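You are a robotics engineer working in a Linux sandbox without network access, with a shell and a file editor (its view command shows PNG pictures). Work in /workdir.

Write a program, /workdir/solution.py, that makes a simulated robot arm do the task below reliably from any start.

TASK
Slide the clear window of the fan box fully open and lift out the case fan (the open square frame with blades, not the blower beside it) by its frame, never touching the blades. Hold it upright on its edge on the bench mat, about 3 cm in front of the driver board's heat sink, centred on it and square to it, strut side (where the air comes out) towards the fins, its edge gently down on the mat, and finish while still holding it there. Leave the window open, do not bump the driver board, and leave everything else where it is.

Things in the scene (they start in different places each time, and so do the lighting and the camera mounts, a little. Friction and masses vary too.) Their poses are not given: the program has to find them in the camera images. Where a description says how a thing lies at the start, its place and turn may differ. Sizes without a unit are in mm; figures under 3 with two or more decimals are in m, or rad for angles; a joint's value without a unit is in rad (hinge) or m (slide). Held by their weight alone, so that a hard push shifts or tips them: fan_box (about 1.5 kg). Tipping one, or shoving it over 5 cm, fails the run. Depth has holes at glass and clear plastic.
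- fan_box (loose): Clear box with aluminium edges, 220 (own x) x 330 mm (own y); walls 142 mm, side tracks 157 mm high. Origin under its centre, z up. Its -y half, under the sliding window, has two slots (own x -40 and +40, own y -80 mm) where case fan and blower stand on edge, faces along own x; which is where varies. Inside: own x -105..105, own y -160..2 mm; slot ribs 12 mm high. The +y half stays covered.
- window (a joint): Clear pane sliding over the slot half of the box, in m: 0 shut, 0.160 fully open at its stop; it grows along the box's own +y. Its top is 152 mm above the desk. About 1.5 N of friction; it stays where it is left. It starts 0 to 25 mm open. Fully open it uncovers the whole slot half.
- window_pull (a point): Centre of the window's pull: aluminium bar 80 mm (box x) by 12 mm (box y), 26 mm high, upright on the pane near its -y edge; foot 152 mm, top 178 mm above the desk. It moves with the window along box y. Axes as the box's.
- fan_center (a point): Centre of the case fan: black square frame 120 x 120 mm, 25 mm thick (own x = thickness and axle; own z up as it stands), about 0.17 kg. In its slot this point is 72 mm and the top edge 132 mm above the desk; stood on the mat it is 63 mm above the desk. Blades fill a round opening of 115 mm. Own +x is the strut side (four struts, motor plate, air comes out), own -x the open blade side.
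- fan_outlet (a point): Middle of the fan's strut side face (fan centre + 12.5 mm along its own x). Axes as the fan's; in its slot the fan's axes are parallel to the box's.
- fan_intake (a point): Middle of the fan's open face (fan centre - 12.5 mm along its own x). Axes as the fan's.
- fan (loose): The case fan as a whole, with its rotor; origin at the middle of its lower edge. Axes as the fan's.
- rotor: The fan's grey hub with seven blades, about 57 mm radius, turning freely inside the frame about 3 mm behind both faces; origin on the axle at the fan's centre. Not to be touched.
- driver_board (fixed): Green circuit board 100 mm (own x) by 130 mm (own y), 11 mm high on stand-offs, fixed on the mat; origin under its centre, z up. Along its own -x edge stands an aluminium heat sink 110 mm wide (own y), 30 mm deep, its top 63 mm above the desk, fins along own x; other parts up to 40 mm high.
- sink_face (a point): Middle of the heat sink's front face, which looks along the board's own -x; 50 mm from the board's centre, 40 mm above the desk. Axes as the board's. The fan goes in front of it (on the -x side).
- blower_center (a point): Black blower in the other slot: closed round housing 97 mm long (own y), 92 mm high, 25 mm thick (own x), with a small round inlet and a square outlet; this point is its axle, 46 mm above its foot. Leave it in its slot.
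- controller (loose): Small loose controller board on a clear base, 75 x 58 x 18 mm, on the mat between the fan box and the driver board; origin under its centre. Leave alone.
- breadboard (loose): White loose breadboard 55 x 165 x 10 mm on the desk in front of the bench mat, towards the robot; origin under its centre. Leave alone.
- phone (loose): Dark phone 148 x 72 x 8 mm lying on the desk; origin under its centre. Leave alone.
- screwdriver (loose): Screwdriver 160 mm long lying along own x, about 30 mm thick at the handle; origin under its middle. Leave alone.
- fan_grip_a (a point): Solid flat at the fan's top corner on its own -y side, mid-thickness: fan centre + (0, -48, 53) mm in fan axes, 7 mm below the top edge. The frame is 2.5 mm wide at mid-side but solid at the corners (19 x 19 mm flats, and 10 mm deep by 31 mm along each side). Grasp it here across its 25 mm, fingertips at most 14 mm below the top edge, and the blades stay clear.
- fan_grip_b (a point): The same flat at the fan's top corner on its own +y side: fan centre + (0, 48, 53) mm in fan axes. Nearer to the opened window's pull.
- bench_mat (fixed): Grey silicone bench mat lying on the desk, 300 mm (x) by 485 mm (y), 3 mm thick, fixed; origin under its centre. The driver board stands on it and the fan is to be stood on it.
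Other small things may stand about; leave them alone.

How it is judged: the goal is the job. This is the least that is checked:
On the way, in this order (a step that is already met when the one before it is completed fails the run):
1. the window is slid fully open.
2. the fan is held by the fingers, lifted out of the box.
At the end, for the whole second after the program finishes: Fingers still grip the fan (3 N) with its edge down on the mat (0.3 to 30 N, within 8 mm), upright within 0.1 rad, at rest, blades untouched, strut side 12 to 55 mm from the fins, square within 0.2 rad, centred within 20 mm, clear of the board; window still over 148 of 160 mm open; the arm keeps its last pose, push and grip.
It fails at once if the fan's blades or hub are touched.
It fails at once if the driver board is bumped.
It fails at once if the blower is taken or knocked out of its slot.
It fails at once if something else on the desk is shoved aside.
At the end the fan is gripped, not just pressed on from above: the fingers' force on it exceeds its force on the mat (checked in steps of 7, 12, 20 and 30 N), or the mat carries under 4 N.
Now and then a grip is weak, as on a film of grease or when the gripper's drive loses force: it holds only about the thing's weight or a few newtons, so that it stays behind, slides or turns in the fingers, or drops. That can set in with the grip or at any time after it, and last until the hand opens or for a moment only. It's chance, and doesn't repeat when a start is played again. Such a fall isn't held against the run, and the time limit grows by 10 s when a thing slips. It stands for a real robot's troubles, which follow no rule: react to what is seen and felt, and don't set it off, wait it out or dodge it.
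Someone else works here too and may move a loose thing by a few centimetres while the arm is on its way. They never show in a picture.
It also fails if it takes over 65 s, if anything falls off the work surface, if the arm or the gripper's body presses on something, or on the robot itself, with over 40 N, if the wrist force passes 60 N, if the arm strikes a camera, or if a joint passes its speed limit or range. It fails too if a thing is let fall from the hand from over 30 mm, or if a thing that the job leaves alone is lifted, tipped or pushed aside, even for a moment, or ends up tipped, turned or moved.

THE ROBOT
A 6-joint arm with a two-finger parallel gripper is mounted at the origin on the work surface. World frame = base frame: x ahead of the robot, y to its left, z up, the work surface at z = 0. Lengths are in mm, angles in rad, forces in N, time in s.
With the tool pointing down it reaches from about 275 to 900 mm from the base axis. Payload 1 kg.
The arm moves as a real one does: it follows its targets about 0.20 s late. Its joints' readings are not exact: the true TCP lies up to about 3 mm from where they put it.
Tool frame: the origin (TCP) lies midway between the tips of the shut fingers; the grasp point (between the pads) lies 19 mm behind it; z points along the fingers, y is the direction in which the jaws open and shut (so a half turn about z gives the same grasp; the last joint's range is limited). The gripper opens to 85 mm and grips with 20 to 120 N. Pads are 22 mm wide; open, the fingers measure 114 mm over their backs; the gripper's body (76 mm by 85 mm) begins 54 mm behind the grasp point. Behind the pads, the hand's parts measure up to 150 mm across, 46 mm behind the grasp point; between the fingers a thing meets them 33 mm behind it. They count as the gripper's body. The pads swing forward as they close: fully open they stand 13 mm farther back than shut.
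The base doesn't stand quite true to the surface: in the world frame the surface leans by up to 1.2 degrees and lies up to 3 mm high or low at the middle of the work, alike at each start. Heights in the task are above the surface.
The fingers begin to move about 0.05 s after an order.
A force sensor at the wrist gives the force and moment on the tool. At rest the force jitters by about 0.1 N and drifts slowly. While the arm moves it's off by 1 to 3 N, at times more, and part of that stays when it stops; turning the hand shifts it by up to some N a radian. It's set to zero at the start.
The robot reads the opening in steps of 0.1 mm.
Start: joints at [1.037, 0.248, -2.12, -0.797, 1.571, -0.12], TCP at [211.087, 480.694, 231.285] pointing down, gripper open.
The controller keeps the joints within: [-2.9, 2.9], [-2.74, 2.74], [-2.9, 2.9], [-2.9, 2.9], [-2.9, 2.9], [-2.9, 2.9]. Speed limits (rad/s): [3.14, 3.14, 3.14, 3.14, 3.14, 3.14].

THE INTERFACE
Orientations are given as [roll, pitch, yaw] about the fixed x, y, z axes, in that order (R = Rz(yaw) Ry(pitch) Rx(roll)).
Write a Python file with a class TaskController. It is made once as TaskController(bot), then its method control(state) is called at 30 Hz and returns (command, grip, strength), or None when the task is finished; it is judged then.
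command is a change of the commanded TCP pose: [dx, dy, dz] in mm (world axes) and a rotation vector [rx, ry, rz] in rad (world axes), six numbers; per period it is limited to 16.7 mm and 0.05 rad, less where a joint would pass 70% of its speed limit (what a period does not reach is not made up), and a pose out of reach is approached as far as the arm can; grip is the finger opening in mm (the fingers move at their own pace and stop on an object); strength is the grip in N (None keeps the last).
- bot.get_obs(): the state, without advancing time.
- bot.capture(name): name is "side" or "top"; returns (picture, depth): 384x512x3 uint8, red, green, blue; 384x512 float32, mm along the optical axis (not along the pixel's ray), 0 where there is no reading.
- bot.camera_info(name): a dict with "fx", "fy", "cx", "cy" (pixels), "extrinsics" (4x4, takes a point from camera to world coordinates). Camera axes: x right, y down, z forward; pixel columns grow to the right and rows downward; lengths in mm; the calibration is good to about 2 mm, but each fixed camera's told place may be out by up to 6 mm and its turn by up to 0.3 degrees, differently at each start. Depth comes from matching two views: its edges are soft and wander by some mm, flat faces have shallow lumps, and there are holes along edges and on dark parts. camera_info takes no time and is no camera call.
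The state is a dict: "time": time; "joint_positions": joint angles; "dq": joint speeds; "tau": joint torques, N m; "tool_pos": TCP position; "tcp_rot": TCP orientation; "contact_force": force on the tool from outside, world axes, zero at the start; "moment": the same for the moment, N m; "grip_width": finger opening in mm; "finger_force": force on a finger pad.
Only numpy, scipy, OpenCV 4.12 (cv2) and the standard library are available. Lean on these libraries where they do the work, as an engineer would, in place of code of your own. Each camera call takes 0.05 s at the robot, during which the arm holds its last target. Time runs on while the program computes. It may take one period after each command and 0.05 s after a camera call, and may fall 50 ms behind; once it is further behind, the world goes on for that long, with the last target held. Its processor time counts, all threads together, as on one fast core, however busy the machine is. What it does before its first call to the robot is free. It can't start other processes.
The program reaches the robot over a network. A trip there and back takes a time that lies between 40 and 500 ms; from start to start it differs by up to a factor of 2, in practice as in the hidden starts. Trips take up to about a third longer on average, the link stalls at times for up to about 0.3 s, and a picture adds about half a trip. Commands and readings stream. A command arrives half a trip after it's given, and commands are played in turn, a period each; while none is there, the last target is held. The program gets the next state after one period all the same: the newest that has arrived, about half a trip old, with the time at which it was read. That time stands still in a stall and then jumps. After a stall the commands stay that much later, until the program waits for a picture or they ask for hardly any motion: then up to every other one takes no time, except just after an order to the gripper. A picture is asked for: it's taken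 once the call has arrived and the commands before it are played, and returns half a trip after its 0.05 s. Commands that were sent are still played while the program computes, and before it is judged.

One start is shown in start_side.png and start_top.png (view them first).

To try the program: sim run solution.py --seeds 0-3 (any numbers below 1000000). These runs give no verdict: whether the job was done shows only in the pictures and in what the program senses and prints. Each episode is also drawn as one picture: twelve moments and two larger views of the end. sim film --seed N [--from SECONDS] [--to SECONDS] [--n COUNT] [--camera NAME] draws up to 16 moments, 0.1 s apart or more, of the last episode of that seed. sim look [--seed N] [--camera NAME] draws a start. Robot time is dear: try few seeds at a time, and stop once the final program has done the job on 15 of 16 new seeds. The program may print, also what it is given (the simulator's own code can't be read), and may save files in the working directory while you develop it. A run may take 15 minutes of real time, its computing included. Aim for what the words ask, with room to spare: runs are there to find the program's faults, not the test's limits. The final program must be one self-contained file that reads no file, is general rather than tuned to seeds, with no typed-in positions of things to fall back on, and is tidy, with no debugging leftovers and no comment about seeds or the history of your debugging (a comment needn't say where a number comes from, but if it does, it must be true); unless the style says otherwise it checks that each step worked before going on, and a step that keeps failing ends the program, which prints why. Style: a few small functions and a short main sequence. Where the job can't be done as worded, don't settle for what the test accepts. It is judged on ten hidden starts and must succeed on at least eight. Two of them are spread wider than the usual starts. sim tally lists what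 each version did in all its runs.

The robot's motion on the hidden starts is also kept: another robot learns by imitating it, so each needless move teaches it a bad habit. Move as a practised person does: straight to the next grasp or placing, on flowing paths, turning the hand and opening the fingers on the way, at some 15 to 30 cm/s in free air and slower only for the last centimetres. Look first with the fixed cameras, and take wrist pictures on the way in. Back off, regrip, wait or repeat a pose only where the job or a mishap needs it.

View /workdir/start_side.png

View /workdir/start_top.png

```bash
cd /workdir; ls -la; sim --help; sim run --help; sim look --help; sim film --help; nproc; python3 -V
```

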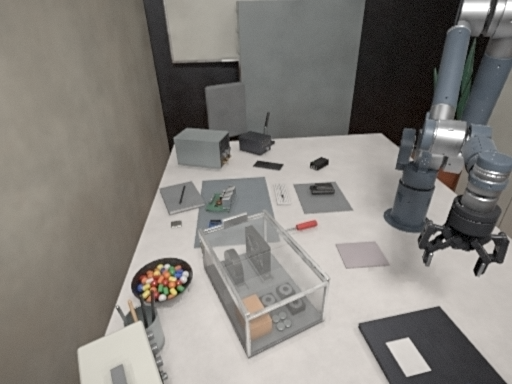

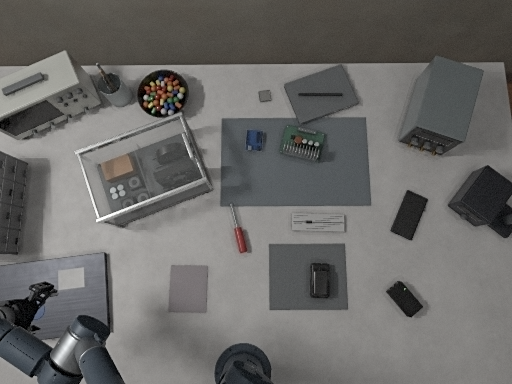

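```text
total 524
drwxr-xr-x  3 agent agent   4096 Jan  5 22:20 .
drwxr-xr-x 23 root  root    4096 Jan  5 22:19 ..
drwxr-xr-x  2 agent agent   4096 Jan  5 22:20 pics
-rw-r--r--  1 agent agent 256457 Jan  1  1970 start_side.png
-rw-r--r--  1 agent agent 263834 Jan  1  1970 start_top.png
usage: sim [-h] {run,look,film,tally} ...

positional arguments:
  {run,look,film,tally}

options:
  -h, --help            show this help message and exit
usage: sim run [-h] [--seeds SEEDS] [--film] program

positional arguments:
  program

options:
  -h, --help     show this help message and exit
  --seeds SEEDS
  --film
usage: sim look [-h] [--seed SEED] [--camera CAMERA]

options:
  -h, --help       show this help message and exit
  --seed SEED
  --camera CAMERA
usage: sim film [-h] [--seed SEED] [--from START] [--to STOP] [--n N]
                [--camera CAMERA]

options:
  -h, --help       show this help message and exit
  --seed SEED
  --from START
  --to STOP
  --n N
  --camera CAMERA
4
Python 3.13.15
```

```bash
cd /workdir; mkdir -p data; cat > probe.py <<'E'
import numpy as np, pickle, time, os
class TaskController:
    def __init__(s, bot):
        s.bot=bot
        d={'obs':bot.get_obs()}
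        for n in ('top','side'):
            d[n]=bot.capture(n); d[n+'_i']=bot.camera_info(n)
        d['top2']=bot.capture('top'); d['side2']=bot.capture('side')
        f='data/p_%d.pkl'%time.time_ns()
        pickle.dump(d,open(f,'wb')); print(f, bot.get_obs()['time'])
    def control(s,st): return None
E
time sim run probe.py --seeds 0-7; ls data pics; python3 -c "import matplotlib; print(matplotlib.__version__)"
```

```text
seed 0: ran (2.17 s)
  peaks (forces smoothed over 0.04 s; joint_speed as a share of its limit): {'wrist_N': 0.05, 'joint_speed': 0.0}
  printed:
    data/p_1799187680582915609.pkl 0.8167
seed 1: ran (2.03 s)
  peaks (forces smoothed over 0.04 s; joint_speed as a share of its limit): {'wrist_N': 0.05, 'joint_speed': 0.0}
  printed:
    data/p_1799187680339014583.pkl 0.6917
seed 2: ran (1.99 s)
  peaks (forces smoothed over 0.04 s; joint_speed as a share of its limit): {'wrist_N': 0.05, 'joint_speed': 0.0}
  printed:
    data/p_1799187680375860871.pkl 0.6583
seed 3: ran (1.89 s)
  peaks (forces smoothed over 0.04 s; joint_speed as a share of its limit): {'wrist_N': 0.05, 'joint_speed': 0.0}
  printed:
    data/p_1799187680459117226.pkl 0.5583
seed 4: ran (2.18 s)
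  peaks (forces smoothed over 0.04 s; joint_speed as a share of its limit): {'wrist_N': 0.05, 'joint_speed': 0.0}
  printed:
    data/p_1799187684173264335.pkl 0.825
seed 5: ran (1.91 s)
  peaks (forces smoothed over 0.04 s; joint_speed as a share of its limit): {'wrist_N': 0.05, 'joint_speed': 0.0}
  printed:
    data/p_1799187684021403714.pkl 0.575
seed 6: ran (2.0 s)
  peaks (forces smoothed over 0.04 s; joint_speed as a share of its limit): {'wrist_N': 0.05, 'joint_speed': 0.0}
  printed:
    data/p_1799187684152622466.pkl 0.6583
seed 7: ran (1.9 s)
  peaks (forces smoothed over 0.04 s; joint_speed as a share of its limit): {'wrist_N': 0.05, 'joint_speed': 0.0}
  printed:
    data/p_1799187684353615274.pkl 0.5667
8 run
data:
p_1799187680339014583.pkl
p_1799187680375860871.pkl
p_1799187680459117226.pkl
p_1799187680582915609.pkl
p_1799187684021403714.pkl
p_1799187684152622466.pkl
p_1799187684173264335.pkl
p_1799187684353615274.pkl

pics:

real	0m7.854s
user	0m0.024s
sys	0m0.004s
Traceback (most recent call last):
  File "<string>", line 1, in <module>
    import matplotlib; print(matplotlib.__version__)
    ^^^^^^^^^^^^^^^^^
ModuleNotFoundError: No module named 'matplotlib'
```

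```bash
cd /workdir/data; i=0; for f in 680582915609 680339014583 680375860871 680459117226 684173264335 684021403714 684152622466 684353615274; do mv p_1799187$f.pkl s$i.pkl; i=$((i+1)); done; cd ..
cat > v.py <<'E'
import pickle,numpy as np,cv2
np.set_printoptions(precision=3,suppress=True,linewidth=150)
D=[pickle.load(open(f'data/s{i}.pkl','rb')) for i in range(8)]
print(D[0]['obs']); 
for d in D[:3]: print(d['top_i'],d['side_i'])
for n in('top','side'):
  cv2.imwrite(f'pics/all_{n}.png',np.vstack([np.hstack([d[n][0][...,::-1] for d in (D+D)[k:k+3]]) for k in (0,3,6)]))
def cloud(d,n):
    i=d[n+'_i'];z=d[n][1];v,u=np.indices(z.shape);T=np.array(i['extrinsics'])
    return np.stack([(u-i['cx'])/i['fx']*z,(v-i['cy'])/i['fy']*z,z],-1)@T[:3,:3].T+T[:3,3]
r=[]
for n in('top','side'):
  P=cloud(D[0],n); h=cv2.applyColorMap(np.clip(P[...,2]*1.3+10,0,255).astype('u1'),cv2.COLORMAP_TURBO);h[D[0][n][1]==0]=0
  r.append(cv2.resize(np.hstack([D[0][n][0][...,::-1],h]),None,fx=2,fy=2,interpolation=0))
cv2.imwrite('pics/h.png',np.vstack(r))
E
python3 v.py
```

View /workdir/pics/all_top.png

View /workdir/pics/all_side.png

View /workdir/pics/h.png

```text
{'time': 0.0, 'joint_positions': array([ 1.037,  0.248, -2.127, -0.791,  1.571, -0.12 ]), 'dq': array([-0.001,  0.   , -0.001,  0.001, -0.001,  0.   ]), 'tau': array([  0.278, -27.893,  11.718,  -3.425,   0.009,   0.002]), 'tool_pos': array([208.883, 476.815, 227.404]), 'tcp_rot': array([-3.14 ,  0.013,  1.157]), 'contact_force': array([0., 0., 0.]), 'moment': array([-0., -0.,  0.]), 'finger_force': 0.0, 'grip_width': 85.40400000000001}
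{'fx': 386.16518283450296, 'fy': 386.16518283450296, 'cx': 260.6031774750811, 'cy': 188.6574060559135, 'extrinsics': array([[  -0.025,   -0.974,    0.227,  296.16 ],
       [  -1.   ,    0.025,   -0.003,  -61.   ],
       [  -0.002,   -0.227,   -0.974, 1231.005],
       [   0.   ,    0.   ,    0.   ,    1.   ]])} {'fx': 312.87096279278535, 'fy': 312.87096279278535, 'cx': 258.32557452666174, 'cy': 188.12922617394113, 'extrinsics': array([[ -0.997,   0.035,  -0.068, 635.686],
       [  0.077,   0.512,  -0.855, 916.203],
       [  0.005,  -0.858,  -0.513, 703.904],
       [  0.   ,   0.   ,   0.   ,   1.   ]])}
{'fx': 386.16518283450296, 'fy': 386.16518283450296, 'cx': 260.6031774750811, 'cy': 188.6574060559135, 'extrinsics': array([[  -0.039,   -0.971,    0.234,  278.381],
       [  -0.999,    0.041,    0.001,  -50.426],
       [  -0.01 ,   -0.234,   -0.972, 1251.833],
       [   0.   ,    0.   ,    0.   ,    1.   ]])} {'fx': 312.87096279278535, 'fy': 312.87096279278535, 'cx': 258.32557452666174, 'cy': 188.12922617394113, 'extrinsics': array([[ -0.994,   0.081,  -0.071, 635.065],
       [  0.103,   0.515,  -0.851, 930.534],
       [ -0.032,  -0.853,  -0.521, 718.314],
       [  0.   ,   0.   ,   0.   ,   1.   ]])}
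{'fx': 386.16518283450296, 'fy': 386.16518283450296, 'cx': 260.6031774750811, 'cy': 188.6574060559135, 'extrinsics': array([[  -0.102,   -0.968,    0.23 ,  289.74 ],
       [  -0.995,    0.099,   -0.025,  -33.47 ],
       [   0.001,   -0.231,   -0.973, 1257.29 ],
       [   0.   ,    0.   ,    0.   ,    1.   ]])} {'fx': 312.87096279278535, 'fy': 312.87096279278535, 'cx': 258.32557452666174, 'cy': 188.12922617394113, 'extrinsics': array([[ -0.998,   0.043,  -0.05 , 631.054],
       [  0.065,   0.527,  -0.847, 934.467],
       [ -0.01 ,  -0.848,  -0.529, 740.02 ],
       [  0.   ,   0.   ,   0.   ,   1.   ]])}
```

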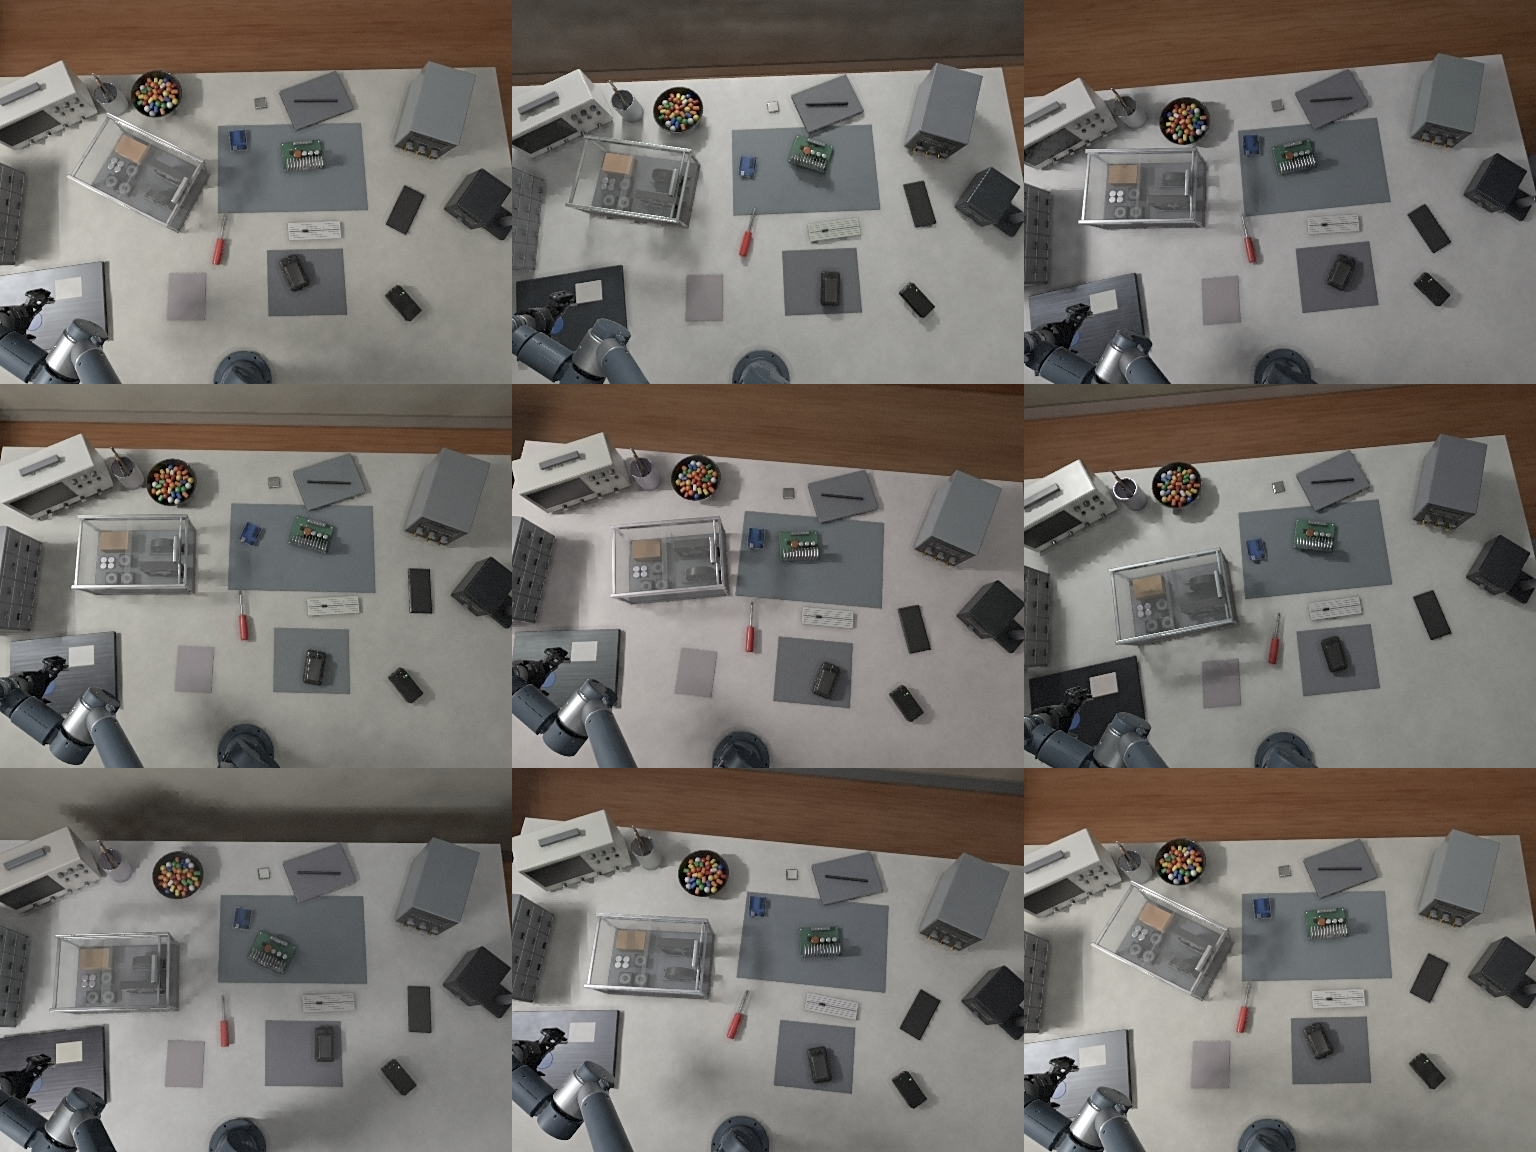

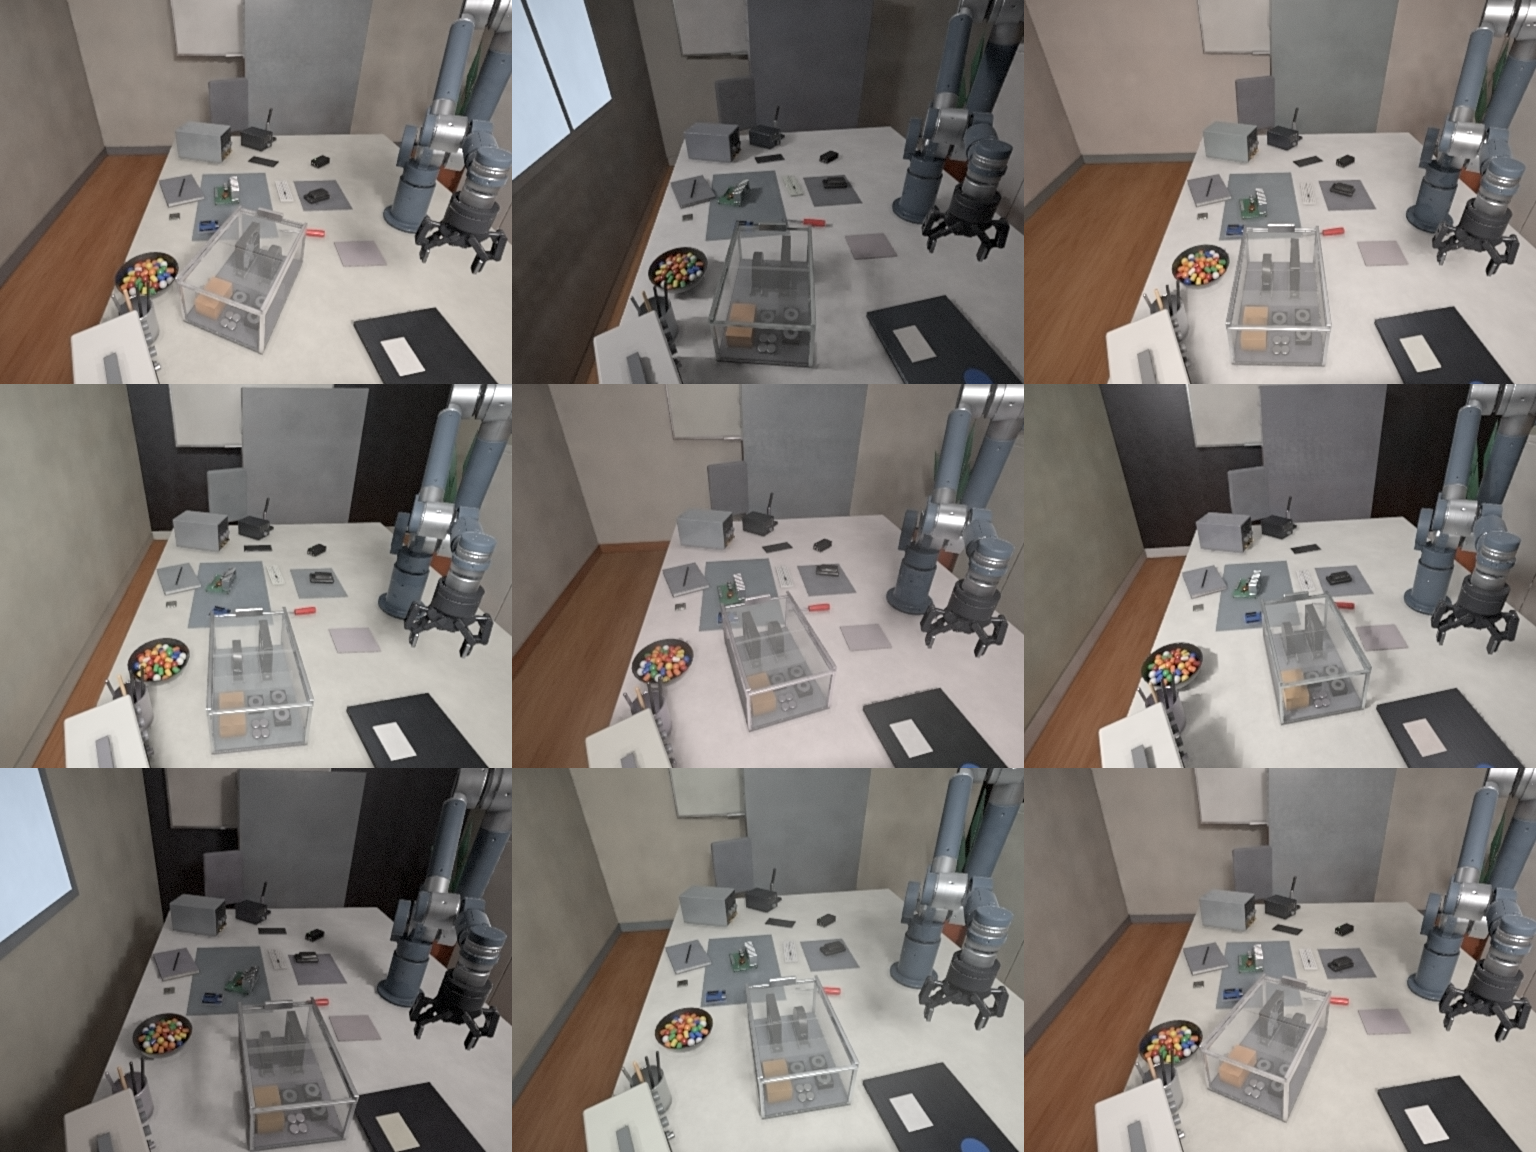

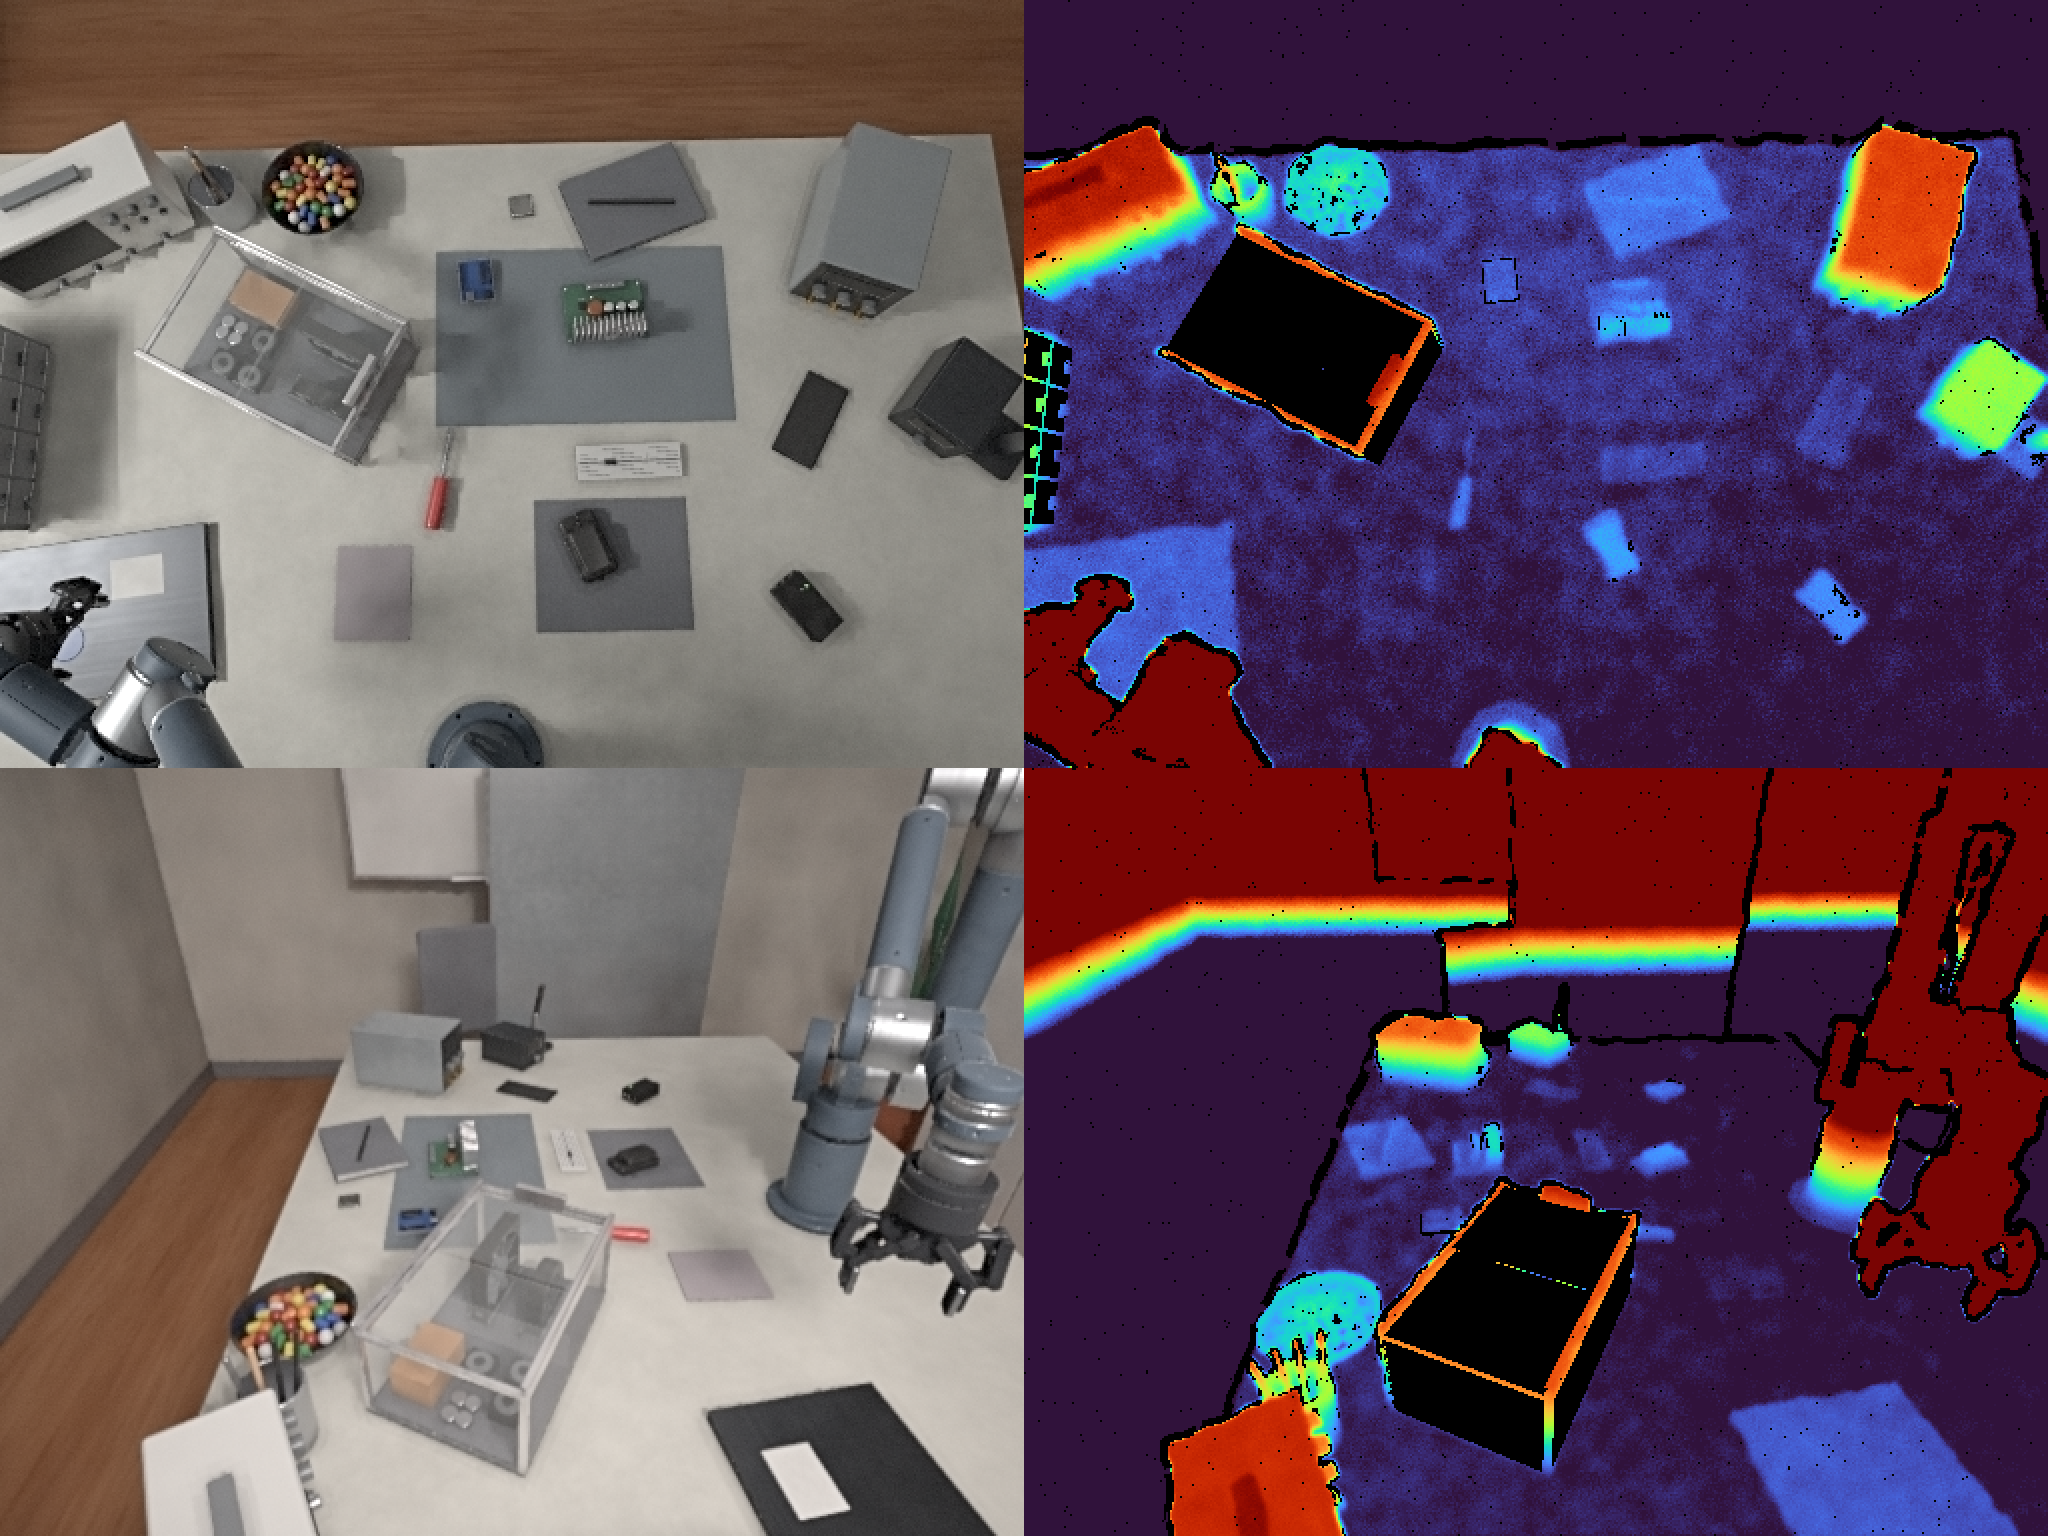

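```bash
cd /workdir; cat > v2.py <<'E'
import pickle,numpy as np,cv2
D=[pickle.load(open(f'data/s{i}.pkl','rb')) for i in range(8)]
def z(im,x,y,w,f): return cv2.resize(im[y:y+w,x:x+w,::-1],None,fx=f,fy=f,interpolation=cv2.INTER_CUBIC)
c=[(170,185),(155,185),(140,188),(160,175),(180,180),(178,205),(142,205),(168,190)]
t=[z(d['top'][0],x-50,y-50,100,5) for d,(x,y) in zip(D,c)]
c=[(260,250),(260,260),(258,265),(250,260),(250,250),(278,245),(280,265),(270,250)]
s=[z(d['side'][0],x-50,y-50,100,5) for d,(x,y) in zip(D,c)]
cv2.imwrite('pics/z.png',np.vstack([np.hstack(t[:4]),np.hstack(t[4:]),np.hstack(s[:4]),np.hstack(s[4:])]))
E
python3 v2.py; sim look --seed 0; sim look --seed 0 --camera foo
```

View /workdir/pics/z.png

```text
picture: /workdir/pics/look_1.png
refused: cameras: side, top
```

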